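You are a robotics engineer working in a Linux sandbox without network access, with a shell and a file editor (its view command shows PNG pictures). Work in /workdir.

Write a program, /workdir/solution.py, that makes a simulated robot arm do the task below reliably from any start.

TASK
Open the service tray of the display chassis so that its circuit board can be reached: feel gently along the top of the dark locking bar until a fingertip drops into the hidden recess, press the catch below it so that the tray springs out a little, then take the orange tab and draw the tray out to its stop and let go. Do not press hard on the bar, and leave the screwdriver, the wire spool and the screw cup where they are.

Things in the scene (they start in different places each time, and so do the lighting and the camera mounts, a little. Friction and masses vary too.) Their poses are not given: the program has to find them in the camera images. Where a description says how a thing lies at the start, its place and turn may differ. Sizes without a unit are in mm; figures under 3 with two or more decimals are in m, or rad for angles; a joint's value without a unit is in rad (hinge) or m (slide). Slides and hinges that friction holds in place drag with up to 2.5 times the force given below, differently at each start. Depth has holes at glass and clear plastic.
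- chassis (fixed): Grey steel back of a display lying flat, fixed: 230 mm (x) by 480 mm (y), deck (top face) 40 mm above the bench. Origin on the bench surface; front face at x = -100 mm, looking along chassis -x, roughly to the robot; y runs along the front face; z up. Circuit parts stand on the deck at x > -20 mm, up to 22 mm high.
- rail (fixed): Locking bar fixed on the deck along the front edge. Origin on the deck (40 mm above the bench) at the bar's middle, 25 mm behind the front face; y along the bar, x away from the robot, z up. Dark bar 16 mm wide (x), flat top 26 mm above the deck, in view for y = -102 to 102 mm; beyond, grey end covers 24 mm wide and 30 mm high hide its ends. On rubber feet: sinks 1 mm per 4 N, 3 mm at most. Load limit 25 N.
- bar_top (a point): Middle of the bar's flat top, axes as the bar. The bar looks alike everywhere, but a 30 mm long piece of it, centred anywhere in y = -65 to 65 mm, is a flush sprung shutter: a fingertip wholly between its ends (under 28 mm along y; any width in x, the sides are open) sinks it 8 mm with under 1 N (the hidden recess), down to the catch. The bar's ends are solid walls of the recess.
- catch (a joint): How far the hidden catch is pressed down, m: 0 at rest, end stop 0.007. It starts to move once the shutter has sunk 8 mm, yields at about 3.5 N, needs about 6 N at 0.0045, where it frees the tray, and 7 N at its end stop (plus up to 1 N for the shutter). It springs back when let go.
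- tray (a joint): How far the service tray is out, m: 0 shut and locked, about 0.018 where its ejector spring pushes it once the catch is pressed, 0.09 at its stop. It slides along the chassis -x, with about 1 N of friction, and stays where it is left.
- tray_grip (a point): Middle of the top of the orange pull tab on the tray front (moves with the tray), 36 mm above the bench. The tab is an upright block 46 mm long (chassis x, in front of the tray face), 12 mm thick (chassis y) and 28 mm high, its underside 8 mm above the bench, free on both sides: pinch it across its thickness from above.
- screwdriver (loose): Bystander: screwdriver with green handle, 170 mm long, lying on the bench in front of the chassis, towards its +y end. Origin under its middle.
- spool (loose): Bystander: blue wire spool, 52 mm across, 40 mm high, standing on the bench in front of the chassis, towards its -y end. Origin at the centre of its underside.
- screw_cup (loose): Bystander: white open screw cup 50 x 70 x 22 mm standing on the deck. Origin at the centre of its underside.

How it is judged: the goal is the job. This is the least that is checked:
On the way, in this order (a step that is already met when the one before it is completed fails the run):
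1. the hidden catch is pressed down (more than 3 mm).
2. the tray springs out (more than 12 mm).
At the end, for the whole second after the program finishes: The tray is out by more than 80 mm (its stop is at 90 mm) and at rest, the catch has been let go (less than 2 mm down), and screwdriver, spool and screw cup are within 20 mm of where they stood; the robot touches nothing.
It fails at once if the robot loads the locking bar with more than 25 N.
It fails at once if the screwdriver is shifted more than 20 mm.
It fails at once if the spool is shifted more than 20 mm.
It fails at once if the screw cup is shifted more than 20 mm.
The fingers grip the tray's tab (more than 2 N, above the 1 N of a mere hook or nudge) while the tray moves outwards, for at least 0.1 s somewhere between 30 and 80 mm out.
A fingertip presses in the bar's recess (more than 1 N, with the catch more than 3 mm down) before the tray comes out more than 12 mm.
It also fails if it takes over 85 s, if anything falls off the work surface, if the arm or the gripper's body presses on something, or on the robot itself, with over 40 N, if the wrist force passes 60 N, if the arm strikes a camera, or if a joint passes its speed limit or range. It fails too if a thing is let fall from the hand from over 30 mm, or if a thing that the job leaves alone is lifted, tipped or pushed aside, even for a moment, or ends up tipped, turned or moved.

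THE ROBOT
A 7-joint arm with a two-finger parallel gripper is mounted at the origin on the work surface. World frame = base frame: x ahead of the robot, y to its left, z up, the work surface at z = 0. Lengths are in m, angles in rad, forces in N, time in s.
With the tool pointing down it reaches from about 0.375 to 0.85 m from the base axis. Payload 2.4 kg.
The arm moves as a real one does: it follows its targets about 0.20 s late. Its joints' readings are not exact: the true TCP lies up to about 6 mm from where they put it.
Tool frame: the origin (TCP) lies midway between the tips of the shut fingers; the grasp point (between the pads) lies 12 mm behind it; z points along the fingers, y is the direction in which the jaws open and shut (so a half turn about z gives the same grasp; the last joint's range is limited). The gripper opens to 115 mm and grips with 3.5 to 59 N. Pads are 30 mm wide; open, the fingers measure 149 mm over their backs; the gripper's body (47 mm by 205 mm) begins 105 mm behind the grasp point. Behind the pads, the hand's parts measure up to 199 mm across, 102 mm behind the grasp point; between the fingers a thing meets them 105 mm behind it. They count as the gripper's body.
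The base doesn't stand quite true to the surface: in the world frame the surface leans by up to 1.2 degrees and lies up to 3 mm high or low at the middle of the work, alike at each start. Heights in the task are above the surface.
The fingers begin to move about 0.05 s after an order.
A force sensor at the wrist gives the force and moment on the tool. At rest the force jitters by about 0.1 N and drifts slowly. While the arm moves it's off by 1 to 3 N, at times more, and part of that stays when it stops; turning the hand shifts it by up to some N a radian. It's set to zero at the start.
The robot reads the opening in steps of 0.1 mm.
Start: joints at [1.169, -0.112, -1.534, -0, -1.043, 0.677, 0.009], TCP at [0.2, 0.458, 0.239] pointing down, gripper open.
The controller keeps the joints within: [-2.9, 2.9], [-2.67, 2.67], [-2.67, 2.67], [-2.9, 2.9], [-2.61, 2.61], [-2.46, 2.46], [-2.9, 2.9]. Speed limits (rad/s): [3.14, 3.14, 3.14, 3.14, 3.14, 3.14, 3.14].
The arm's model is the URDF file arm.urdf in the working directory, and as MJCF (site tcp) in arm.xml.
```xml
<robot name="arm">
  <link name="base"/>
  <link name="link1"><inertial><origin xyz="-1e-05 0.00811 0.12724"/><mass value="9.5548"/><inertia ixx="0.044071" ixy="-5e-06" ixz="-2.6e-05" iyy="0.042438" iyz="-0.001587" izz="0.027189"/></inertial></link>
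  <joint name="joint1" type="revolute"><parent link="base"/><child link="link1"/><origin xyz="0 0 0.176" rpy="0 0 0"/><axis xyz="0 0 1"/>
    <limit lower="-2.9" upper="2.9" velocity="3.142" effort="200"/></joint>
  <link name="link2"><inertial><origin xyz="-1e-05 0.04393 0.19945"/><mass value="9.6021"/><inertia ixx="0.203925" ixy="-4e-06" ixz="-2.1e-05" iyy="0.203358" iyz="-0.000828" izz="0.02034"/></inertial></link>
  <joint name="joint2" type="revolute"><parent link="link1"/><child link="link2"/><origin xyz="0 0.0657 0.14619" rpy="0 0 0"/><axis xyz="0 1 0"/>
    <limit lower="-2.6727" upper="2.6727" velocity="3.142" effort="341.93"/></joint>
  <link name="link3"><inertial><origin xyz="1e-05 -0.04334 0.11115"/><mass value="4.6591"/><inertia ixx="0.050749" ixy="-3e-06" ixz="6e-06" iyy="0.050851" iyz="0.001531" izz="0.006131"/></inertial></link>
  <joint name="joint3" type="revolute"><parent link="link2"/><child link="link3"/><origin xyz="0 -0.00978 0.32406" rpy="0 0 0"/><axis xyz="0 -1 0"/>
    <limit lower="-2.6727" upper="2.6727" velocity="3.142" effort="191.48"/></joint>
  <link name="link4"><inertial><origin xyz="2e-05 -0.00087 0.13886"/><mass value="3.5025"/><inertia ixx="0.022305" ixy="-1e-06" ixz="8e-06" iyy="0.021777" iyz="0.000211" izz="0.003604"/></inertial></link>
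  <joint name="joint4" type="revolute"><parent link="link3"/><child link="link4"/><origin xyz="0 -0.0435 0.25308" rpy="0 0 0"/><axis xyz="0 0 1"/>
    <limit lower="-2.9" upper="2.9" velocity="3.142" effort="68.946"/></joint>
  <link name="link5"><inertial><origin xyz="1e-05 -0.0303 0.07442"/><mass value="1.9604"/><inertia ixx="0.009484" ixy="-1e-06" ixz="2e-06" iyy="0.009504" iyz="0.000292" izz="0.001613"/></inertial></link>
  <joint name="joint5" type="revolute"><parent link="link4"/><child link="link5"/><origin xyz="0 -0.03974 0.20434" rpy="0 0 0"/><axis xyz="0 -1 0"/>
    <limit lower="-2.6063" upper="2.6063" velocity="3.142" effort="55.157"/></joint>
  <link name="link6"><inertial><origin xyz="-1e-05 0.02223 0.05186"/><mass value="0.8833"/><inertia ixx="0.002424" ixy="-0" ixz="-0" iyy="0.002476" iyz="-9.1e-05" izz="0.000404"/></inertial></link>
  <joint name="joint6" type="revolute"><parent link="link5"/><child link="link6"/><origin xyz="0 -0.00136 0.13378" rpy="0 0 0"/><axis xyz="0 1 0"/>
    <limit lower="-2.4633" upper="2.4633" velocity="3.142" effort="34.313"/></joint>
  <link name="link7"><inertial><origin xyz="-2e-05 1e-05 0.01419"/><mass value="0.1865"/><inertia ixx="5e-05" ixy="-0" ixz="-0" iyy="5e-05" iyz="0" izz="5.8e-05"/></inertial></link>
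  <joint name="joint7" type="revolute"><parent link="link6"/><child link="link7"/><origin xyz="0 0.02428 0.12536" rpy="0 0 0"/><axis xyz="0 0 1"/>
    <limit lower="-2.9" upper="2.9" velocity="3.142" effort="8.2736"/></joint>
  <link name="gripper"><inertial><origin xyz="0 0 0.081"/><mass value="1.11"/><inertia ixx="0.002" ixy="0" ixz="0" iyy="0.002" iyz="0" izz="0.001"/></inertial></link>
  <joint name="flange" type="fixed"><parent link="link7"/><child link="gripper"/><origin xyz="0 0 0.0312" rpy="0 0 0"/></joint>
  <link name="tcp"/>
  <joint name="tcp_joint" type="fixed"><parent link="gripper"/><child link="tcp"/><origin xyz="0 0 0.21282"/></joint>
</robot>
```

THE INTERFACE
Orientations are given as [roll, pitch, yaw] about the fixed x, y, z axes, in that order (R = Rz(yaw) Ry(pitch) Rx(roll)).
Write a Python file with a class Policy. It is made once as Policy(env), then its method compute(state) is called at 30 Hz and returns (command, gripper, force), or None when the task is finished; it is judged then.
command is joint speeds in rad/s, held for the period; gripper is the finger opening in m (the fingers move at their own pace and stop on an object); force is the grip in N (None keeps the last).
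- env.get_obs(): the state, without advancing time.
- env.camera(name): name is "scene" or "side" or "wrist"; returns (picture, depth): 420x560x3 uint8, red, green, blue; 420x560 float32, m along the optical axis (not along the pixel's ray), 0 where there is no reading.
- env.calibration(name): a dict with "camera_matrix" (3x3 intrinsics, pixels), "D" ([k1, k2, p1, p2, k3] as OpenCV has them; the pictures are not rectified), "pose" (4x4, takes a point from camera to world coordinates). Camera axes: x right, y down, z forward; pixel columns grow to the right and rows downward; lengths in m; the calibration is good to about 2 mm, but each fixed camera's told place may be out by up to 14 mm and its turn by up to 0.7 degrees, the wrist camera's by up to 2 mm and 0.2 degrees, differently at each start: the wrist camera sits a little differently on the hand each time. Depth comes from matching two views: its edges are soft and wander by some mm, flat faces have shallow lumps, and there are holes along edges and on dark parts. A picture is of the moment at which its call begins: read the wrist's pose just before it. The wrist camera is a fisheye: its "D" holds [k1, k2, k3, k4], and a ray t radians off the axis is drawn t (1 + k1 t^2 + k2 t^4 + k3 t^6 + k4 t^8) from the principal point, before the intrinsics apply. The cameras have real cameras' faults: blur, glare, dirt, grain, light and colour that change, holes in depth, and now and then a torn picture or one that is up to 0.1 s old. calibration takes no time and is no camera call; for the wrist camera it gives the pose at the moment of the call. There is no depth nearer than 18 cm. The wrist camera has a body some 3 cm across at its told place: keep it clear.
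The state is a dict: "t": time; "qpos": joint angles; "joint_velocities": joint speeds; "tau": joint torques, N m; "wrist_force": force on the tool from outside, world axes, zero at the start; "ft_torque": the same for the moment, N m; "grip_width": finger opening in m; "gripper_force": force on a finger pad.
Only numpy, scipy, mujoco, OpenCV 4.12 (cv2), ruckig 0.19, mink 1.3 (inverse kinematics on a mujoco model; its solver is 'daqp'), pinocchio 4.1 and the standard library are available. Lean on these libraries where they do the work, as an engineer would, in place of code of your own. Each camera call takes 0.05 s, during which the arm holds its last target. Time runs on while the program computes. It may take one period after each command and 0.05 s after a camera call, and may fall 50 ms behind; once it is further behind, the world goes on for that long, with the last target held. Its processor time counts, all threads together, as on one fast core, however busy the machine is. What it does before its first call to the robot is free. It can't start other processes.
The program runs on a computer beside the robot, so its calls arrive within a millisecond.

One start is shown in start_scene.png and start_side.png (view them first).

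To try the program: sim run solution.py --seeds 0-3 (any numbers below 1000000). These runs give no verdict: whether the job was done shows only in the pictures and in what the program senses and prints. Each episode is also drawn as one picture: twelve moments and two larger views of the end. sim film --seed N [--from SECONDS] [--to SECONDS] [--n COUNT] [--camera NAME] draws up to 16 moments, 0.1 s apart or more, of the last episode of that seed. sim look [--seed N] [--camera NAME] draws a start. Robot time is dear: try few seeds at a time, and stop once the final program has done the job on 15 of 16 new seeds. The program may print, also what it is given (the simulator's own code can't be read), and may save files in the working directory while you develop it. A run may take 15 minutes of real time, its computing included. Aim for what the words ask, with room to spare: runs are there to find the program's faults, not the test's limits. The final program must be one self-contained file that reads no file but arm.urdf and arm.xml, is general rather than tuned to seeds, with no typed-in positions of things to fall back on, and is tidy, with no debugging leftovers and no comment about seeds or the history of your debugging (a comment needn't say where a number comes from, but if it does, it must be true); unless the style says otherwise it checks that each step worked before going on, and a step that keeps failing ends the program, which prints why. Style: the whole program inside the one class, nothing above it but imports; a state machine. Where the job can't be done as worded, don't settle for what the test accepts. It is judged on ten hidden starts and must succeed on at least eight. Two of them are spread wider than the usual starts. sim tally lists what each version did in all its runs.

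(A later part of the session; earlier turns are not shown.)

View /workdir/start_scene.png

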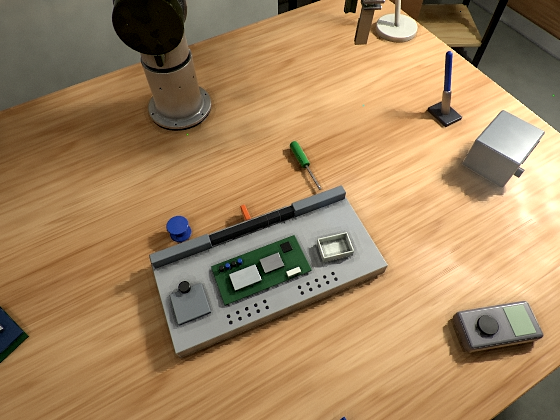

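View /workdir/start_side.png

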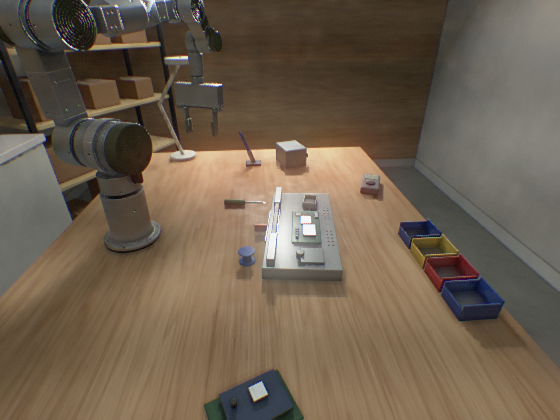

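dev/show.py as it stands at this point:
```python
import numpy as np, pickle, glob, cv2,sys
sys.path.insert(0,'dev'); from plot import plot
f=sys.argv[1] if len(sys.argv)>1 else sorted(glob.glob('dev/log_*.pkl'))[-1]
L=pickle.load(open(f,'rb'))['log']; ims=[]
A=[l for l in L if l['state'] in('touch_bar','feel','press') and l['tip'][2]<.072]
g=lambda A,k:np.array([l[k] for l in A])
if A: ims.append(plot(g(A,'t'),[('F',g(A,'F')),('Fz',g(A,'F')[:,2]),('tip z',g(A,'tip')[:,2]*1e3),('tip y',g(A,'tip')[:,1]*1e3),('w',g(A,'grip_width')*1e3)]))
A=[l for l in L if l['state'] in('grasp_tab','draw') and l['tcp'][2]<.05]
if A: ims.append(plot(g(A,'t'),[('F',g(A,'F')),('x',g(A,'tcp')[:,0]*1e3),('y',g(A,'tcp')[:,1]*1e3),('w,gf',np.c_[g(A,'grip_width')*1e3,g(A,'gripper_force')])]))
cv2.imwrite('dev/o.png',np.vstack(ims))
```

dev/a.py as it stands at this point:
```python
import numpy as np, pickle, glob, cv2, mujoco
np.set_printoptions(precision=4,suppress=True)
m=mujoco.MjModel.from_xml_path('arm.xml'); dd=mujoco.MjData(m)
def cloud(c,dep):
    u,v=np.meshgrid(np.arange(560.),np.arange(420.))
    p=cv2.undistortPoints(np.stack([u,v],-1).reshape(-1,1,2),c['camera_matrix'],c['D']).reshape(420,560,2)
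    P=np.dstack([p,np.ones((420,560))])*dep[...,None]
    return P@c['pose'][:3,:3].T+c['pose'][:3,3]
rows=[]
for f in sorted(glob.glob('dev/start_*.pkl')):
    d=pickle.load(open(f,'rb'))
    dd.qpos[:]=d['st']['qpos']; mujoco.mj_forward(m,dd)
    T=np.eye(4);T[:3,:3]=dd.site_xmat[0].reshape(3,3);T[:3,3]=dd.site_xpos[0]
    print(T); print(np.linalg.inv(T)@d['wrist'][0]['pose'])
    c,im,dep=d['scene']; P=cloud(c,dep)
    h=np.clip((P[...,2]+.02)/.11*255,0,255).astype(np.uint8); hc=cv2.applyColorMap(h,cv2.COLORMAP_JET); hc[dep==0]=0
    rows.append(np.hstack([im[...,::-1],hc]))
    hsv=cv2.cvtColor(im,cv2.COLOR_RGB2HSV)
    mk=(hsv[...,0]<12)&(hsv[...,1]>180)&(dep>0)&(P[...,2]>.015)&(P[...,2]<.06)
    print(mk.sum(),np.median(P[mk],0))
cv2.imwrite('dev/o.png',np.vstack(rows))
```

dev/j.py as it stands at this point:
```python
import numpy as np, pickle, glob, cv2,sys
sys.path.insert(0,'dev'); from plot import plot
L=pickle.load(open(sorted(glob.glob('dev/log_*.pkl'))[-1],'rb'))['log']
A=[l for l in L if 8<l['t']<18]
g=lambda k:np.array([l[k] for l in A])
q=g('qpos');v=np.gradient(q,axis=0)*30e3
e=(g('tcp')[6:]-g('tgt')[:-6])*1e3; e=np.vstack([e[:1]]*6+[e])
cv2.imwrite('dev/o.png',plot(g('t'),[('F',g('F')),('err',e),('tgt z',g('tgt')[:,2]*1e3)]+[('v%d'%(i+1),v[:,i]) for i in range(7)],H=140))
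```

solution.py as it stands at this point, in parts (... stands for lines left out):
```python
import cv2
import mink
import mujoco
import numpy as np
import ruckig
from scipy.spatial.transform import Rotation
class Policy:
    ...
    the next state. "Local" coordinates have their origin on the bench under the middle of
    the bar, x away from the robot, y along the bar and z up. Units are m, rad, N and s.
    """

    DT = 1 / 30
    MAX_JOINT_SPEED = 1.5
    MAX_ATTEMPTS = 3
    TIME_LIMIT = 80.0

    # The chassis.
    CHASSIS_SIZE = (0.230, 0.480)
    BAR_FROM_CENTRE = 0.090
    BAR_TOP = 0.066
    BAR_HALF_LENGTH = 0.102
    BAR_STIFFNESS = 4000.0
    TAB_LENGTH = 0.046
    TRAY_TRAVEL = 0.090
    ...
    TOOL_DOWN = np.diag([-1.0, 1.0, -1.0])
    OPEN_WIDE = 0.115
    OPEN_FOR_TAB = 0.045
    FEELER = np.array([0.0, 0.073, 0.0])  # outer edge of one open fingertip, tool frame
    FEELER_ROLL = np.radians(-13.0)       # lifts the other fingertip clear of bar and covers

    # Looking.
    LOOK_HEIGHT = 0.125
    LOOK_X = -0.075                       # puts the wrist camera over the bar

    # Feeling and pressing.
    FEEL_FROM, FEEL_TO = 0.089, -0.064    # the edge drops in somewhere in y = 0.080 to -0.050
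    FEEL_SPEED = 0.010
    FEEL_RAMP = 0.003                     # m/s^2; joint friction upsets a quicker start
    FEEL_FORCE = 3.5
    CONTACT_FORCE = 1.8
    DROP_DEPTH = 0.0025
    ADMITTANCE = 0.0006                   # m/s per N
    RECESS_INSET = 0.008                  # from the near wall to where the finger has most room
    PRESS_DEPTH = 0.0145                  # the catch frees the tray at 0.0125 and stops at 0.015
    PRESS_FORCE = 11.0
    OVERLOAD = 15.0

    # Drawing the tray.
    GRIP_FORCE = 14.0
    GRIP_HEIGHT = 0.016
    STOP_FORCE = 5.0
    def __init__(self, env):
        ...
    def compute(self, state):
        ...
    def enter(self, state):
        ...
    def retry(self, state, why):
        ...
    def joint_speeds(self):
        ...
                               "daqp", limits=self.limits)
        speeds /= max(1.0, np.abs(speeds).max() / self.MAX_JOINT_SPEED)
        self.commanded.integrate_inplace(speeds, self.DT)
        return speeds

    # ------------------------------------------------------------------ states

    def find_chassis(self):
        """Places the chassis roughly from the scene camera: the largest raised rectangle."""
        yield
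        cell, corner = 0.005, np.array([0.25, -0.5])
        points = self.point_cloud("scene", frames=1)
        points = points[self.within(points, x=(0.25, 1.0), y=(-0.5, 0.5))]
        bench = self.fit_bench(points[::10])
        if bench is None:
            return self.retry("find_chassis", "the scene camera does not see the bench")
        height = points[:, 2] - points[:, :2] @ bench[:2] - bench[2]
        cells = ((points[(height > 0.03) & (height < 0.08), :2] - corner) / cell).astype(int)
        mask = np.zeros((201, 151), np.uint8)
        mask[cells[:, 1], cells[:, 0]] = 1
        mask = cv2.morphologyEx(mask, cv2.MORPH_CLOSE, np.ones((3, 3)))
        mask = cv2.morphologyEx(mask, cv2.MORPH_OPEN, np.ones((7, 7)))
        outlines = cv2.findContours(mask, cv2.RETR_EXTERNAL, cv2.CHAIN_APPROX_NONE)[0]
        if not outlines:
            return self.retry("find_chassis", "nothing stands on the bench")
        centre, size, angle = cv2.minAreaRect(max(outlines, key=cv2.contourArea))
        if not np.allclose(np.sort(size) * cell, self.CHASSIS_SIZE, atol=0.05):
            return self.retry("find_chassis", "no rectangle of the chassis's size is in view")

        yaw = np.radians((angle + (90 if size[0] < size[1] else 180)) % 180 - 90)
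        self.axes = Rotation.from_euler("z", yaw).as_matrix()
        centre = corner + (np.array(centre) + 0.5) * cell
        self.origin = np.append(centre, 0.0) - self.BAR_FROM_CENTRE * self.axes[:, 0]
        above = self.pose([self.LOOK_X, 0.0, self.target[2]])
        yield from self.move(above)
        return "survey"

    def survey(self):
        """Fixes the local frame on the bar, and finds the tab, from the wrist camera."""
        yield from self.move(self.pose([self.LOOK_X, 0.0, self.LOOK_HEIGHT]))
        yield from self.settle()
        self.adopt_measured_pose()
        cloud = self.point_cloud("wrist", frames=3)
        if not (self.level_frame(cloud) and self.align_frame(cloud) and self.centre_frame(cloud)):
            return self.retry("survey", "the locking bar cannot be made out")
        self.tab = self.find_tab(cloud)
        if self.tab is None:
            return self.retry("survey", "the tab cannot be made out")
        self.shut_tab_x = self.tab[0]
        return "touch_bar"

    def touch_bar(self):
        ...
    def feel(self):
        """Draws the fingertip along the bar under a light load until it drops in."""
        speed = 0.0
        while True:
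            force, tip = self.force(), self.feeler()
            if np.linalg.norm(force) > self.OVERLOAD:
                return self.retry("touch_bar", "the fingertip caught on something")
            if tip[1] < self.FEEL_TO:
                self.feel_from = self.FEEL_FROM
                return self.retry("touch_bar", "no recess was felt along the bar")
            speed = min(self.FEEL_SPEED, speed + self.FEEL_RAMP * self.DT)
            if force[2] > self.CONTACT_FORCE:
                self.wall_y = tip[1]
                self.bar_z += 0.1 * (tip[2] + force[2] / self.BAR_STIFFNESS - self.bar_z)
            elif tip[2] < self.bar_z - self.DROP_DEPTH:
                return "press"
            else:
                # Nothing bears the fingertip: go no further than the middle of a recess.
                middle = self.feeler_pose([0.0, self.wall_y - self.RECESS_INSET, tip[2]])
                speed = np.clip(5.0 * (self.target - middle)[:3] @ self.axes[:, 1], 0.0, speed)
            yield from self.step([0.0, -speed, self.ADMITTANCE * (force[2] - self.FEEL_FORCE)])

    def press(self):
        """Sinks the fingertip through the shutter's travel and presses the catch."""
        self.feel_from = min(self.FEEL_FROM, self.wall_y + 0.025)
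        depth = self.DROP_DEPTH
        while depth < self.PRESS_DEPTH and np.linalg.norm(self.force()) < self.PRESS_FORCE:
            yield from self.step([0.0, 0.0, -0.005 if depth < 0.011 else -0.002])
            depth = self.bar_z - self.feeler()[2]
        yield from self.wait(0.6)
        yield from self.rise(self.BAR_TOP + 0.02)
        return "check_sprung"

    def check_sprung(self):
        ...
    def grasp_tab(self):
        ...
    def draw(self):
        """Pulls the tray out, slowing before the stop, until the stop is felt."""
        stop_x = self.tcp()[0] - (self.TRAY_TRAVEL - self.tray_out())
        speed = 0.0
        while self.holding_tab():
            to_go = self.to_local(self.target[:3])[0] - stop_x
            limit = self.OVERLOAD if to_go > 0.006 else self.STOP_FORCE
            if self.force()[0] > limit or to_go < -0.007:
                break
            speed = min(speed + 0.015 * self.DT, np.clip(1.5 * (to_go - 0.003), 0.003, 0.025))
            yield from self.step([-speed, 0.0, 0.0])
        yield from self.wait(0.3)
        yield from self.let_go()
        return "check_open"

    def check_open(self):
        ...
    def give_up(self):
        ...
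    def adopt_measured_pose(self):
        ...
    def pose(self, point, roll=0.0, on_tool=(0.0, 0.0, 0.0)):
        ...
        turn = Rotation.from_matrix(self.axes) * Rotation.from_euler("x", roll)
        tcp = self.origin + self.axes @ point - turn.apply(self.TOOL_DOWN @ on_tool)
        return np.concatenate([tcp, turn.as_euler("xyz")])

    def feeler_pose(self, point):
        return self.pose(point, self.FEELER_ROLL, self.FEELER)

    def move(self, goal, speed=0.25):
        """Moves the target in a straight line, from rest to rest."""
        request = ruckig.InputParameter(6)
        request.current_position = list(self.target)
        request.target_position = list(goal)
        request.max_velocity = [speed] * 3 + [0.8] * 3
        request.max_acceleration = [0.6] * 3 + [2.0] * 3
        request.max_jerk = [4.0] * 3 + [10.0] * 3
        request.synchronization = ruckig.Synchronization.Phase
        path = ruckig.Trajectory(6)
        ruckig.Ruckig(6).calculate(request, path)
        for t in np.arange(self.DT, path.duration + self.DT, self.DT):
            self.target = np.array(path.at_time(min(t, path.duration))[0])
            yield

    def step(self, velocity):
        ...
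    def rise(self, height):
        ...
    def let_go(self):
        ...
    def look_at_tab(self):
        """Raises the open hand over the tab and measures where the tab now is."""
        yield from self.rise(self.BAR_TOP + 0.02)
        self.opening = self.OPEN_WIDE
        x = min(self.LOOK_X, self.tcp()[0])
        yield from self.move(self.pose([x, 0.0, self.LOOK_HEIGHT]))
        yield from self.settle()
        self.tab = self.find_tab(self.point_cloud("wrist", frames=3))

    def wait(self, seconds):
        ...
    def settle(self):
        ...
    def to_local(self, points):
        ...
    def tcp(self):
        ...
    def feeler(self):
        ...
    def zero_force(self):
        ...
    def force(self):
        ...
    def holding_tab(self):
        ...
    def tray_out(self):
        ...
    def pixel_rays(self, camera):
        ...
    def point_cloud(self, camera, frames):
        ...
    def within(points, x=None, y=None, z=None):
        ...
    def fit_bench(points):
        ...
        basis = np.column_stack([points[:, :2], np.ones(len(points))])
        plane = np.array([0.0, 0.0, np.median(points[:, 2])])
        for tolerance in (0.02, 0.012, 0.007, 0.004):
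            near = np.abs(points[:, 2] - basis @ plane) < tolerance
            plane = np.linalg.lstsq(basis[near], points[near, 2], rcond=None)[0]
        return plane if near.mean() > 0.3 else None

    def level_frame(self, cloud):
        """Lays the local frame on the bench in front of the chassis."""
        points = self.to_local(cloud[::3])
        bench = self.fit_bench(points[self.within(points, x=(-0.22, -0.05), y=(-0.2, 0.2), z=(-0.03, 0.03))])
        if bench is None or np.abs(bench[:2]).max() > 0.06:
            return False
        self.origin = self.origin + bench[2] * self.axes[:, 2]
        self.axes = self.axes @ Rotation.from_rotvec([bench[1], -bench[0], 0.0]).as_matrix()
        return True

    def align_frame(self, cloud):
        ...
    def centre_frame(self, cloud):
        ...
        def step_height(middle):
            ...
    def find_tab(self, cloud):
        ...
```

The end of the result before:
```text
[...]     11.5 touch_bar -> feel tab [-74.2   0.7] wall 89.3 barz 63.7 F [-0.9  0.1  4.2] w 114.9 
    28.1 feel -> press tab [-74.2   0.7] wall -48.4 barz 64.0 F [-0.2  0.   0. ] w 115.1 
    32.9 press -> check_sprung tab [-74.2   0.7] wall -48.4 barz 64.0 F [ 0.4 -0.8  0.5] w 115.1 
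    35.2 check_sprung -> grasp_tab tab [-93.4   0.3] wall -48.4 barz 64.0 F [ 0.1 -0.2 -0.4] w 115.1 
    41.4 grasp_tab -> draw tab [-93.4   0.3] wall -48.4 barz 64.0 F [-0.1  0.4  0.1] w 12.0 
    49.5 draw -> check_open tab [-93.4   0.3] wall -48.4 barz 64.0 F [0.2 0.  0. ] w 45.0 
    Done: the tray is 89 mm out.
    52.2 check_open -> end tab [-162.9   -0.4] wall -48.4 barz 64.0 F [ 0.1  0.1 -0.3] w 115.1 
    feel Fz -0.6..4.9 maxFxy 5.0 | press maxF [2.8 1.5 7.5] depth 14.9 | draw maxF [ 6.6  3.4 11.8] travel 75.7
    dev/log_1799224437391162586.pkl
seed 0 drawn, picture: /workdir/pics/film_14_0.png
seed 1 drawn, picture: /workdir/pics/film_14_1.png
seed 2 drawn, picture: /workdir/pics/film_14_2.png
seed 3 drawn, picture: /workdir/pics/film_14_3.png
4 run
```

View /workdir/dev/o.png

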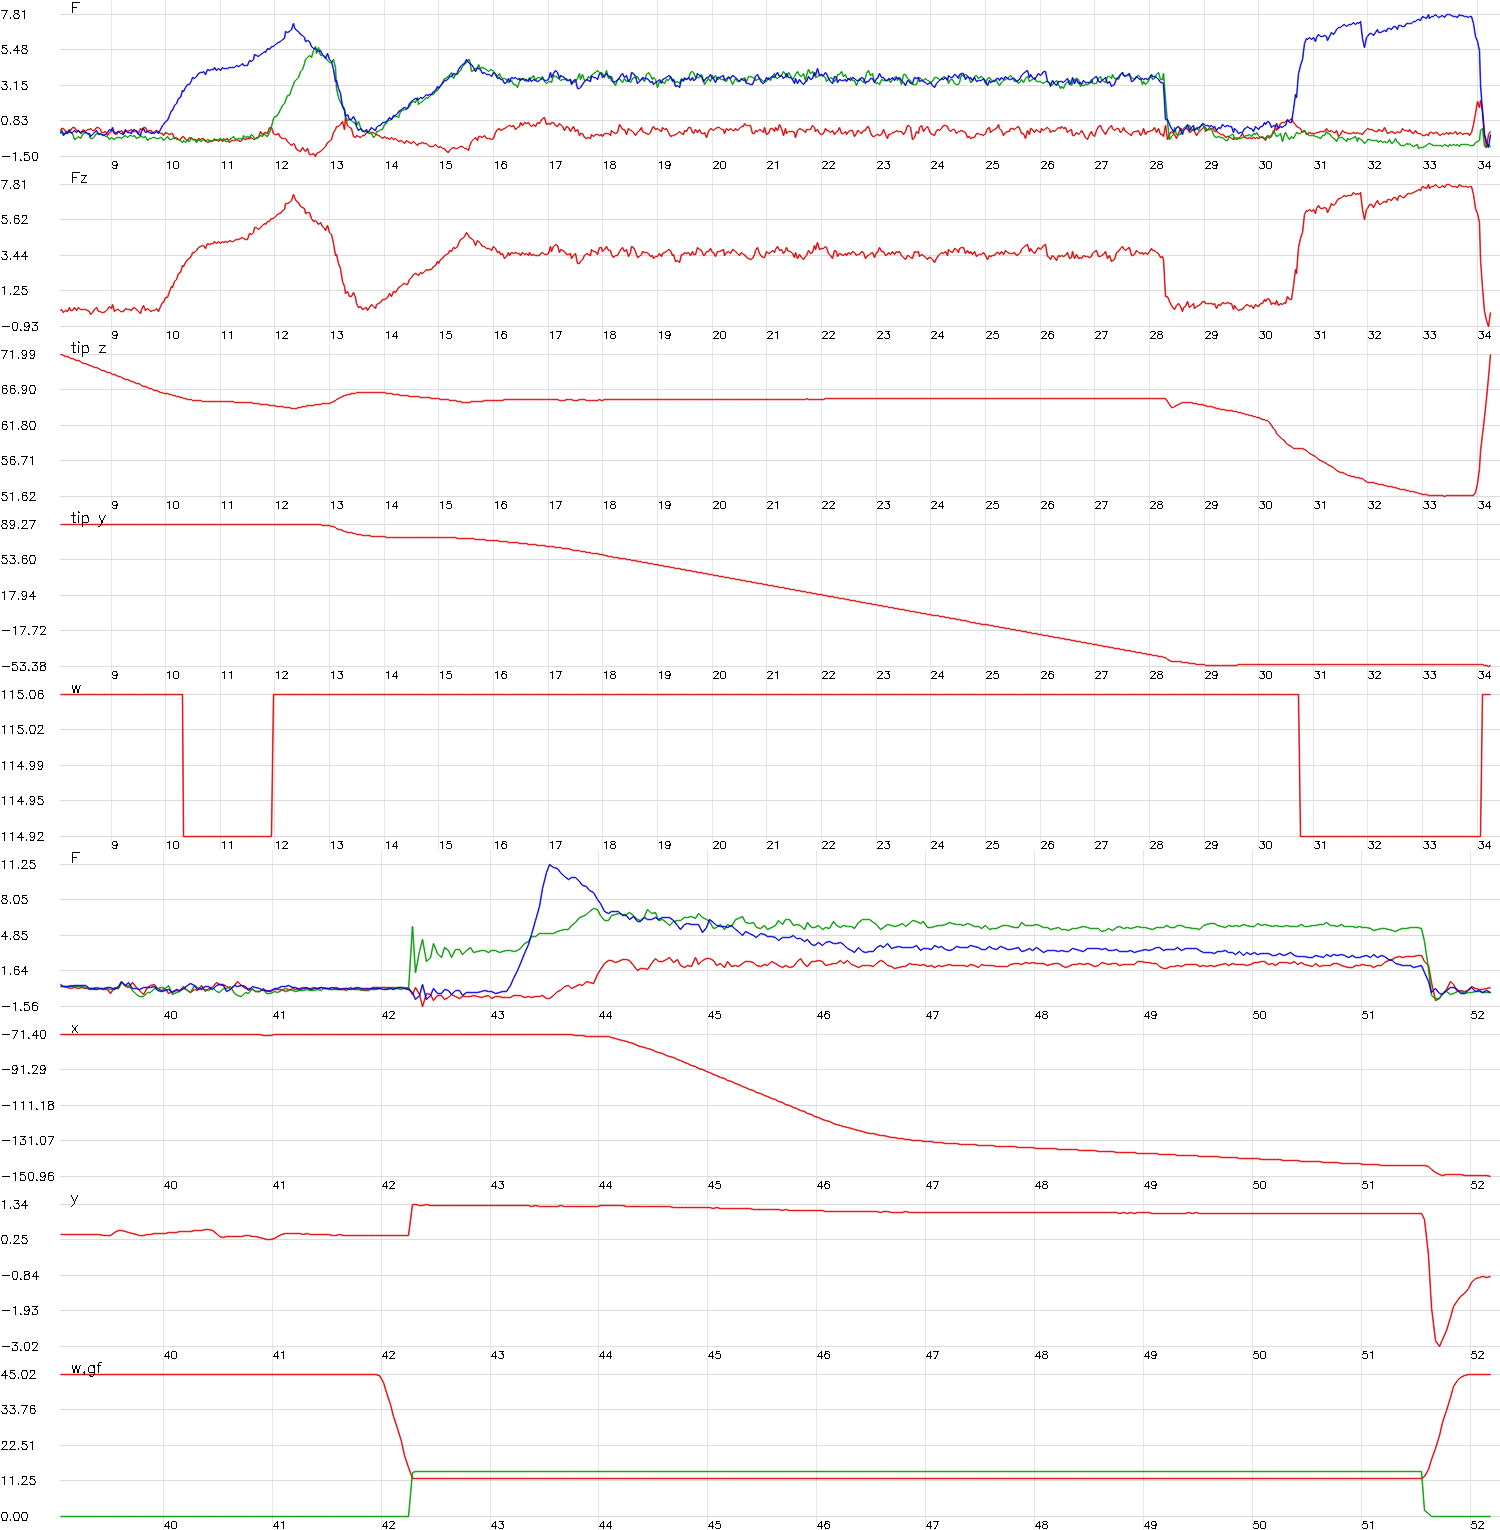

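```bash
cd /workdir; python - <<'E'
s=open('solution.py').read()
def r(a,b):
    global s
    assert s.count(a)==1,a
    s=s.replace(a,b)
a=s.index("    def find_chassis(self):"); b=s.index("    def survey(self):")
s=s[:a]+'''    def find_chassis(self):
        """Places the chassis roughly from the scene camera and brings the hand over it."""
        yield
        found = self.match_chassis(self.point_cloud("scene", frames=1))
        if found is None:
            return self.retry("find_chassis", "the scene camera does not show the chassis")
        centre, yaw = found
        self.axes = Rotation.from_euler("z", yaw).as_matrix()
        self.origin = np.append(centre, 0.0) - self.BAR_FROM_CENTRE * self.axes[:, 0]
        yield from self.move(self.pose([self.LOOK_X, 0.0, self.target[2]]))
        return "survey"

'''+s[b:]
r('''    def level_frame(self, cloud):''','''    def match_chassis(self, cloud):
        """World x, y and yaw of the raised, chassis-sized rectangle in a cloud, or None."""
        cell, corner = 0.005, np.array([0.25, -0.5])
        points = cloud[self.within(cloud, x=(0.25, 1.0), y=(-0.5, 0.5))]
        bench = self.fit_bench(points[::10])
        if bench is None:
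            return None
        height = points[:, 2] - points[:, :2] @ bench[:2] - bench[2]
        cells = ((points[:, :2] - corner) / cell).astype(int)
        relief = np.zeros((151, 201), np.float32)     # +1 raised, -1 bare bench, 0 not seen
        relief[tuple(cells[height < 0.02].T)] = -1.0
        relief[tuple(cells[(height > 0.025) & (height < 0.085)].T)] = 1.0

        x, y = np.mgrid[-60:61, -60:61] * cell
        matches = []
        for yaw in np.radians(np.arange(-60.0, 60.1, 2.0)):
            outside = np.maximum(np.abs(x * np.cos(yaw) + y * np.sin(yaw)) - self.CHASSIS_SIZE[0] / 2,
                                 np.abs(y * np.cos(yaw) - x * np.sin(yaw)) - self.CHASSIS_SIZE[1] / 2)
            template = np.select([outside < 0.0, outside < 0.03], [1.0, -1.0])
            score = cv2.filter2D(relief, -1, template / np.abs(template).sum(), borderType=cv2.BORDER_CONSTANT)
            matches.append((score.max(), np.unravel_index(score.argmax(), score.shape), yaw))
        score, index, yaw = max(matches)
        return (corner + (np.array(index) + 0.5) * cell, yaw) if score > 0.55 else None

    def level_frame(self, cloud):''')
r("0.089, -0.064 ","0.094, -0.064 ")
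r("TIME_LIMIT = 80.0","TIME_LIMIT = 79.0")
r("""            yield from self.step([0.0, 0.0, -0.005 if depth < 0.011 else -0.002])
""","""            side = self.force()[1]
            off_wall = np.sign(side) * 0.003 if abs(side) > self.CONTACT_FORCE else 0.0
            yield from self.step([0.0, off_wall, -0.005 if depth < 0.011 else -0.002])
""")
r("""        stop_x = self.tcp()[0] - (self.TRAY_TRAVEL - self.tray_out())
        speed = 0.0
        while self.holding_tab():
            to_go = self.to_local(self.target[:3])[0] - stop_x
            limit = self.OVERLOAD if to_go > 0.006 else self.STOP_FORCE
            if self.force()[0] > limit or to_go < -0.007:
                break
            speed = min(speed + 0.015 * self.DT, np.clip(1.5 * (to_go - 0.003), 0.003, 0.025))
""","""        self.adopt_measured_pose()        # the closing fingers have centred the hand on the tab
        stop_x = self.tcp()[0] - (self.TRAY_TRAVEL - self.tray_out())
        speed = 0.0
        while self.holding_tab():
            to_go = self.tcp()[0] - stop_x
            limit = self.OVERLOAD if to_go > 0.008 else self.STOP_FORCE
            if self.force()[0] > limit or to_go < -0.008:
                break
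            speed = min(speed + 0.015 * self.DT, np.clip(1.5 * (to_go - 0.005), 0.004, 0.025))
""")
r("""        yield from self.move(self.pose([self.LOOK_X, 0.0, self.LOOK_HEIGHT]))
""","""        yield from self.move(self.look_pose(self.LOOK_X))
""")
r("""        x = min(self.LOOK_X, self.tcp()[0])
        yield from self.move(self.pose([x, 0.0, self.LOOK_HEIGHT]))
""","""        yield from self.move(self.look_pose(min(self.LOOK_X, self.tcp()[0])))
""")
r("""    def move(self, goal""",'''    def look_pose(self, x):
        """Where to look from; a little further aside after each failure of this state."""
        return self.pose([x, 0.01 * self.failures[self.state], self.LOOK_HEIGHT])

    def move(self, goal''')
open('solution.py','w').write(s)
E
cat > dev/off.py <<'E'
import sys,glob,pickle,time,numpy as np
sys.path.insert(0,'.'); from solution import Policy
d=pickle.load(open(sorted(glob.glob('dev/start_*.pkl'))[0],'rb'))
class Env:
    def calibration(s,n): return d[n][0]
p=Policy(Env())
from scipy.spatial.transform import Rotation as R
for f in sorted(glob.glob('dev/log_*.pkl'))[-4:]:
    L=pickle.load(open(f,'rb')); c=L['clouds'][0][1].astype(float); t=time.process_time(); m=p.match_chassis(c)
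    print(m[0]-.09*np.array([np.cos(m[1]),np.sin(m[1])]),np.degrees(m[1]),'fine',L['origin'].round(3),R.from_matrix(L['axes']).as_euler('xyz',degrees=True)[2].round(1),'cpu %.2f'%(time.process_time()-t),
      'no chassis:',p.match_chassis(c[c[:,2]<.025]))
# kinematic reach for wider starts
for bx,by,yaw in [(.45,0,0),(.46,.12,.5),(.46,-.12,-.5),(.72,.12,-.5),(.72,-.12,.5),(.74,0,0)]:
    p=Policy(Env()); p.measured.update(d['st']['qpos']); p.adopt_measured_pose(); p.origin=np.array([bx,by,0]); p.axes=R.from_euler('z',yaw).as_matrix()
    e=0;v=0;Q=[]
    for g in [p.pose([-.075,0,.23]),p.pose([-.075,0,.125]),p.feeler_pose([0,.094,.066]),p.feeler_pose([0,-.064,.05]),p.pose([-.07,0,.125]),p.pose([-.07,0,.016]),p.pose([-.145,0,.016]),p.pose([-.145,0,.125])]:
        for _ in p.move(g):
            v=max(v,abs(p.joint_speeds()).max()); Q.append(p.commanded.q.copy()); e=max(e,np.linalg.norm(p.commanded.get_transform_frame_to_world('tcp','site').translation()-p.target[:3]))
    print(bx,by,yaw,'err %.4f v %.2f'%(e,v),np.abs(Q).max(0).round(2))
E
python dev/off.py
cat solution.py dev/wrap.py > dev/t.py
(cat dev/t.py; echo "Policy.FEEL_FROM=0.0484+0.012") > dev/e1.py
(cat dev/t.py; echo "Policy.FEEL_FROM=0.075; Policy.RECESS_INSET=0.001") > dev/e2.py
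(cat dev/t.py; echo "Policy.FEEL_FROM=0.075; Policy.RECESS_INSET=0.0115") > dev/e3.py
for e in 1 2 3; do sim run dev/e$e.py --seeds 1; done
```

```text
[0.58799303 0.00690756] -6.000000000000001 fine [0.585 0.012 0.004] -6.4 cpu 0.85 no chassis: None
[ 0.63255483 -0.06064095] 2.0 fine [ 0.638 -0.071  0.008] 2.7 cpu 0.80 no chassis: None
[0.51690491 0.04468847] 18.0 fine [0.517 0.048 0.007] 16.8 cpu 0.83 no chassis: None
[0.61690491 0.00531153] -18.0 fine [0.624 0.011 0.006] -18.3 cpu 1.29 no chassis: None
0.45 0 0 err 0.0001 v 0.77 [1.17 0.67 2.32 0.23 1.28 0.68 0.33]
0.46 0.12 0.5 err 0.0002 v 0.81 [1.17 0.56 2.25 0.23 1.22 0.68 0.34]
0.46 -0.12 -0.5 err 0.0001 v 0.77 [1.17 0.57 2.25 0.23 1.26 0.68 0.52]
0.72 0.12 -0.5 err 0.0001 v 1.01 [1.17 0.84 1.56 0.18 1.05 1.02 0.82]
0.72 -0.12 0.5 err 0.0001 v 0.72 [1.17 0.7  1.7  0.21 1.13 0.87 0.8 ]
0.74 0 0 err 0.0001 v 0.75 [1.17 0.66 1.62 0.23 1.08 0.86 0.19]
seed 1: ran (54.57 s, 0.32 s of it while the program computed)
  peaks (forces smoothed over 0.04 s; joint_speed as a share of its limit): {'wrist_N': 12.75, 'joint_speed': 0.22}
  printed:
    2.7 find_chassis -> survey tab None wall None barz None F [-3.5 -1.   0.7] w 115.1 ('org', array([588. ,   6.9,   0. ]), array([ 0.,  0., -6.]))
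    4.5 survey -> touch_bar tab [-73.4  -0.4] wall None barz None F [-4.3 -0.3 -0.3] w 115.1 ('org', array([584.9,  13.3,   3.6]), array([-0.38, -0.59, -6.36]))
    10.3 touch_bar -> feel tab [-73.4  -0.4] wall 60.7 barz 68.4 F [-1.3  0.   4.5] w 114.9 
    15.2 feel -> press tab [-73.4  -0.4] wall 53.5 barz 68.4 F [-0.6 -0.2  0.1] w 115.1 
    17.8 press -> check_sprung tab [-73.4  -0.4] wall 53.5 barz 68.4 F [ 0.2 -0.2 -0.5] w 115.1 
    check_sprung: the tray did not spring out; trying again.
    20.0 check_sprung -> touch_bar tab [-75.1  -1.4] wall 53.5 barz 68.4 F [-0.2 -0.9 -0.7] w 115.1 
    25.8 touch_bar -> feel tab [-75.1  -1.4] wall 60.6 barz 68.3 F [-0.7  0.   4.4] w 114.9 
    30.6 feel -> press tab [-75.1  -1.4] wall 46.6 barz 68.3 F [0.2 0.6 0.3] w 115.1 
    35.4 press -> check_sprung tab [-75.1  -1.4] wall 46.6 barz 68.3 F [0.4 1.  0.3] w 115.1 
    37.6 check_sprung -> grasp_tab tab [-95.1  -0.9] wall 46.6 barz 68.3 F [ 0.2 -0.7 -0.6] w 115.1 
    43.8 grasp_tab -> draw tab [-95.1  -0.9] wall 46.6 barz 68.3 F [ 0.1 -1.9 -0.2] w 12.0 
    50.4 draw -> check_open tab [-95.1  -0.9] wall 46.6 barz 68.3 F [-0.  -0.2  0.3] w 45.0 
    Done: the tray is 92 mm out.
    53.1 check_open -> end tab [-165.5   -1.7] wall 46.6 barz 68.3 F [-0.1  0.  -0.1] w 115.1 
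    feel Fz -0.3..6.3 maxFxy 6.4 | press maxF [ 2.1  2.7 13.1] depth 14.8 | draw maxF [ 5.9  6.2 12.2] travel 75.4
    dev/log_1799224591349209312.pkl
seed 1 drawn, picture: /workdir/pics/film_15_1.png
1 run
seed 1: ran (48.08 s, 0.25 s of it while the program computed)
  peaks (forces smoothed over 0.04 s; joint_speed as a share of its limit): {'wrist_N': 11.55, 'joint_speed': 0.22}
  printed:
    2.7 find_chassis -> survey tab None wall None barz None F [-3.5 -1.   0.7] w 115.1 ('org', array([588. ,   6.9,   0. ]), array([ 0.,  0., -6.]))
    4.5 survey -> touch_bar tab [-73.4  -0.4] wall None barz None F [-4.3 -0.3 -0.3] w 115.1 ('org', array([584.9,  13.3,   3.6]), array([-0.38, -0.59, -6.36]))
    10.3 touch_bar -> feel tab [-73.4  -0.4] wall 75.4 barz 68.3 F [-1.1  0.1  4.4] w 114.9 
    24.2 feel -> press tab [-73.4  -0.4] wall 46.7 barz 68.3 F [-0.1 -0.1  0.5] w 115.1 
    29.0 press -> check_sprung tab [-73.4  -0.4] wall 46.7 barz 68.3 F [0.6 0.  0.2] w 115.1 
    31.2 check_sprung -> grasp_tab tab [-94.5  -1.4] wall 46.7 barz 68.3 F [ 0.1 -0.6 -0.7] w 115.1 
    37.4 grasp_tab -> draw tab [-94.5  -1.4] wall 46.7 barz 68.3 F [-0.1 -0.6  0.3] w 12.0 
    44.0 draw -> check_open tab [-94.5  -1.4] wall 46.7 barz 68.3 F [ 0.2 -0.   0. ] w 45.0 
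    Done: the tray is 92 mm out.
    46.6 check_open -> end tab [-165.8   -0.8] wall 46.7 barz 68.3 F [-0.1 -0.1 -0.2] w 115.1 
    feel Fz -0.6..8.2 maxFxy 7.8 | press maxF [2.2 1.3 7.6] depth 14.8 | draw maxF [ 5.9  5.9 12.3] travel 74.4
    dev/log_1799224650945498119.pkl
seed 1 drawn, picture: /workdir/pics/film_16_1.png
1 run
seed 1: ran (40.38 s, 0.25 s of it while the program computed)
  peaks (forces smoothed over 0.04 s; joint_speed as a share of its limit): {'wrist_N': 11.57, 'joint_speed': 0.22}
  printed:
    2.7 find_chassis -> survey tab None wall None barz None F [-3.5 -1.   0.7] w 115.1 ('org', array([588. ,   6.9,   0. ]), array([ 0.,  0., -6.]))
    4.5 survey -> touch_bar tab [-73.4  -0.4] wall None barz None F [-4.3 -0.3 -0.3] w 115.1 ('org', array([584.9,  13.3,   3.6]), array([-0.38, -0.59, -6.36]))
    10.3 touch_bar -> feel tab [-73.4  -0.4] wall 75.4 barz 68.3 F [-1.1  0.1  4.4] w 114.9 
    16.6 feel -> press tab [-73.4  -0.4] wall 46.7 barz 68.3 F [-0.1  0.4  0.4] w 115.1 
    21.4 press -> check_sprung tab [-73.4  -0.4] wall 46.7 barz 68.3 F [0.1 0.2 0.9] w 115.1 
    23.6 check_sprung -> grasp_tab tab [-93.7  -1.3] wall 46.7 barz 68.3 F [-0.3 -0.5 -0.6] w 115.1 
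    29.8 grasp_tab -> draw tab [-93.7  -1.3] wall 46.7 barz 68.3 F [-0.3 -0.5  0.3] w 12.0 
    36.3 draw -> check_open tab [-93.7  -1.3] wall 46.7 barz 68.3 F [-0.6  0.   0. ] w 45.0 
    Done: the tray is 91 mm out.
    38.9 check_open -> end tab [-164.1   -1.2] wall 46.7 barz 68.3 F [0.  0.  0.1] w 115.1 
    feel Fz -0.4..6.4 maxFxy 6.2 | press maxF [1.4 1.5 7.5] depth 14.8 | draw maxF [ 5.9  5.4 12.4] travel 74.7
    dev/log_1799224704298547369.pkl
seed 1 drawn, picture: /workdir/pics/film_17_1.png
1 run
```

```bash
cd /workdir; python dev/show.py dev/log_1799224591349209312.pkl
```

View /workdir/dev/o.png

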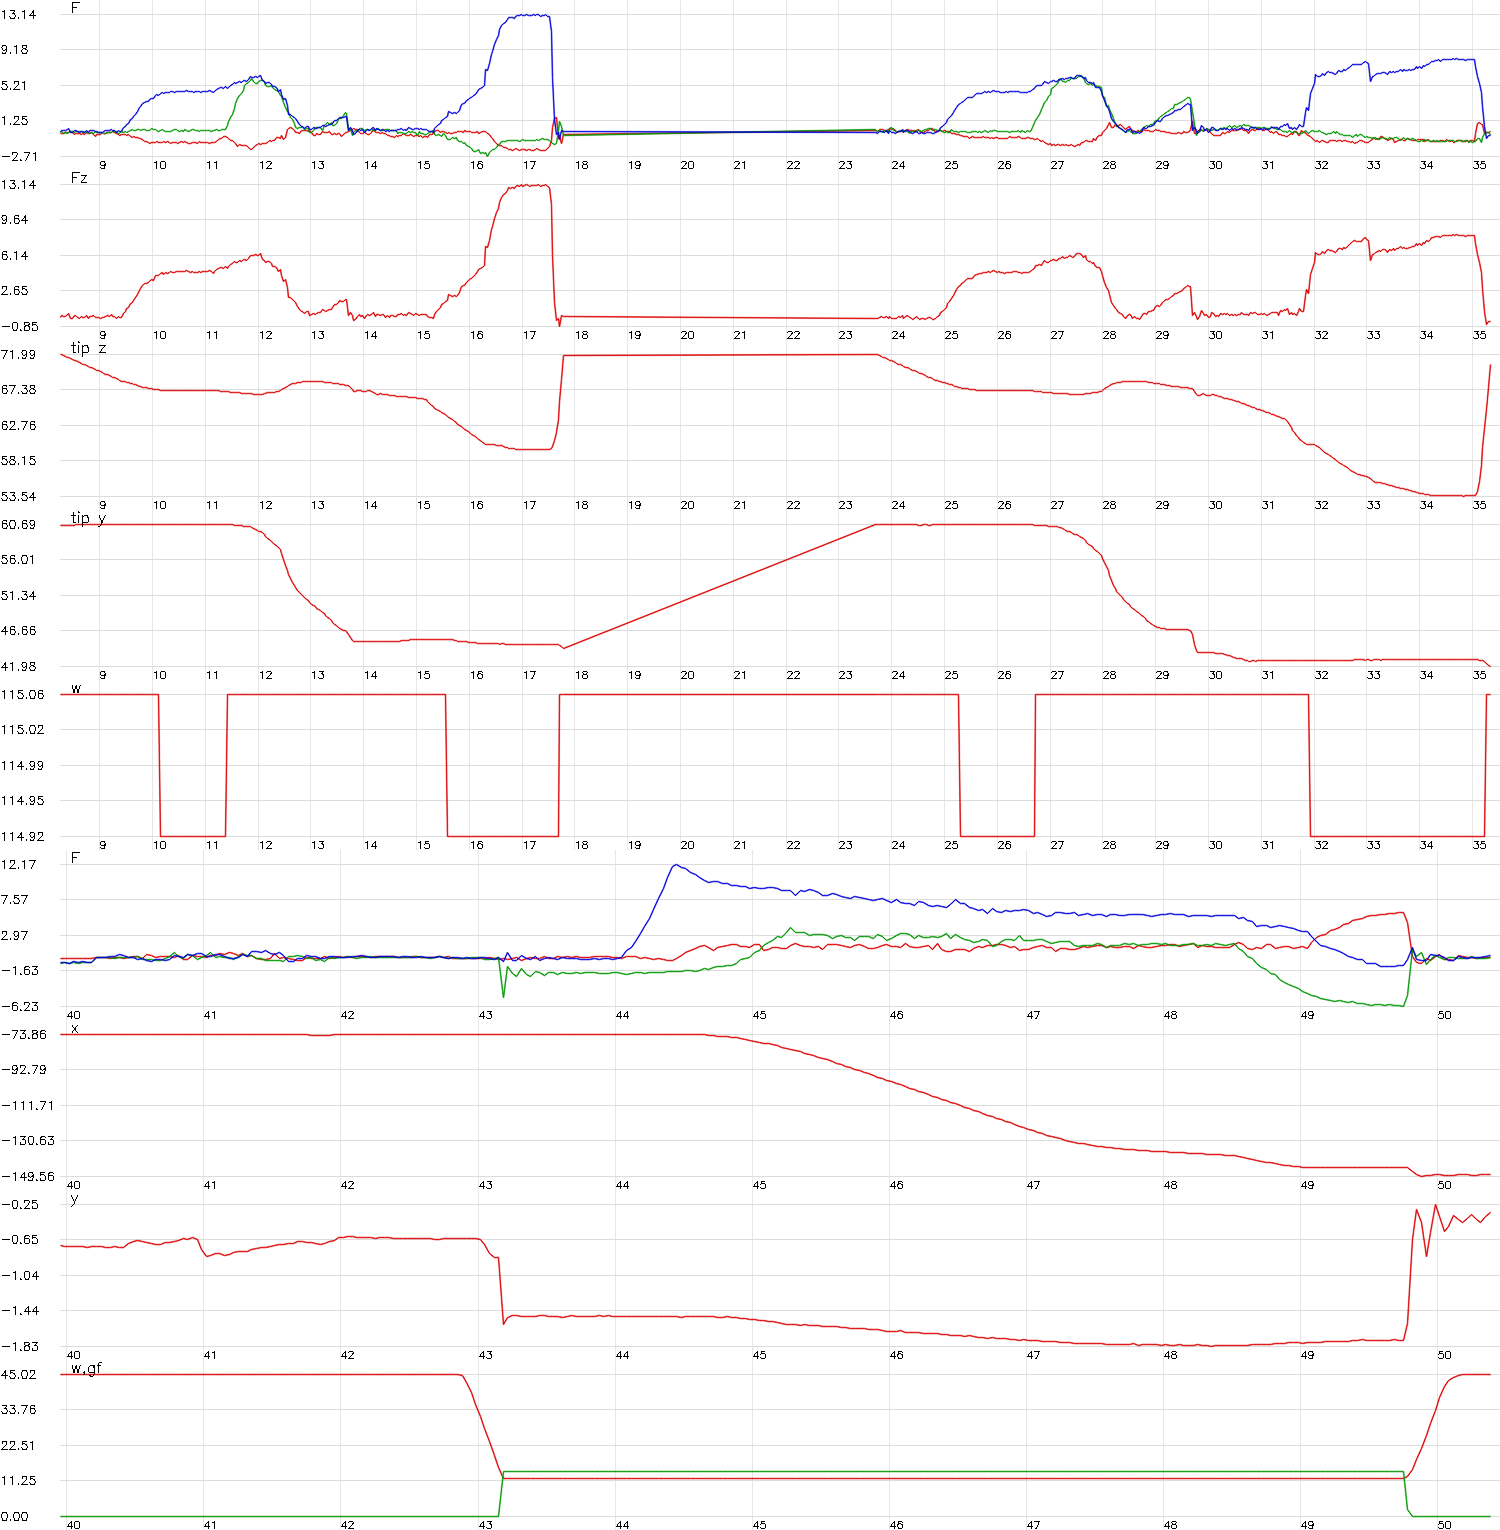

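```bash
cd /workdir; python - <<'E'
s=open('solution.py').read()
def r(a,b):
    global s
    assert s.count(a)==1,a
    s=s.replace(a,b)
r("""    RECESS_INSET = 0.008                  # from the near wall to where the finger has most room
""","""    INSET = 0.004                         # room from the near wall for the finger's sloping back
""")
r("""                # Nothing bears the fingertip: go no further than the middle of a recess.
                middle = self.feeler_pose([0.0, self.wall_y - self.RECESS_INSET, tip[2]])
                speed = np.clip(5.0 * (self.target - middle)[:3] @ self.axes[:, 1], 0.0, speed)
""","""                # Nothing bears the fingertip: halt, and see whether it sinks.
                halt = self.feeler_pose([0.0, self.wall_y - self.INSET, tip[2]])
                speed = np.clip(5.0 * (self.target - halt)[:3] @ self.axes[:, 1], 0.0, speed)
""")
r('''        """Sinks the fingertip through the shutter's travel and presses the catch."""
''','''        """Takes the fingertip to the middle of the recess and presses the catch."""
''')
r("""        depth = self.DROP_DEPTH
""","""        past_wall = np.clip(self.wall_y - self.feeler()[1], self.INSET, 2 * self.INSET) + self.INSET
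        depth = 0.004
        yield from self.move(self.feeler_pose([0.0, self.wall_y - past_wall, self.bar_z - depth]), 0.008)
""")
r("""            side = self.force()[1]
            off_wall = np.sign(side) * 0.003 if abs(side) > self.CONTACT_FORCE else 0.0
            yield from self.step([0.0, off_wall, -0.005 if depth < 0.011 else -0.002])
""","""            yield from self.step([0.0, 0.0, -0.005 if depth < 0.011 else -0.002])
""")
open('solution.py','w').write(s)
E
cat solution.py dev/wrap.py > dev/t.py
(cat dev/t.py; echo "Policy.FEEL_FROM=0.0484+0.012") > dev/e1.py
(cat dev/t.py; echo "Policy.FEEL_FROM=0.0484+0.008") > dev/e2.py
for e in 1 2; do sim run dev/e$e.py --seeds 1 | grep -E "seed|press|Done|again|Giv"; done
```

```text
seed 1: ran (40.45 s, 0.25 s of it while the program computed)
    15.8 feel -> press tab [-73.4  -0.4] wall 46.6 barz 68.2 F [ 0.5 -1.9 -0.6] w 115.1 
    21.1 press -> check_sprung tab [-73.4  -0.4] wall 46.6 barz 68.2 F [-0.3 -0.7  0.1] w 115.1 
    Done: the tray is 92 mm out.
    feel Fz 0.1..6.4 maxFxy 6.9 | press maxF [1.5 1.9 7.7] depth 14.9 | draw maxF [ 5.9  6.6 12.3] travel 75.5
seed 1 drawn, picture: /workdir/pics/film_18_1.png
seed 1: ran (39.35 s, 0.32 s of it while the program computed)
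    14.9 feel -> press tab [-73.4  -0.4] wall 49.1 barz 68.4 F [-0.1 -0.1  0.5] w 115.1 
    20.1 press -> check_sprung tab [-73.4  -0.4] wall 49.1 barz 68.4 F [-0.9  0.4  0.6] w 115.1 
    Done: the tray is 92 mm out.
    feel Fz 0.1..6.2 maxFxy 5.9 | press maxF [2.1 1.  7.6] depth 14.9 | draw maxF [ 6.1  5.7 12.3] travel 74.6
seed 1 drawn, picture: /workdir/pics/film_19_1.png
```

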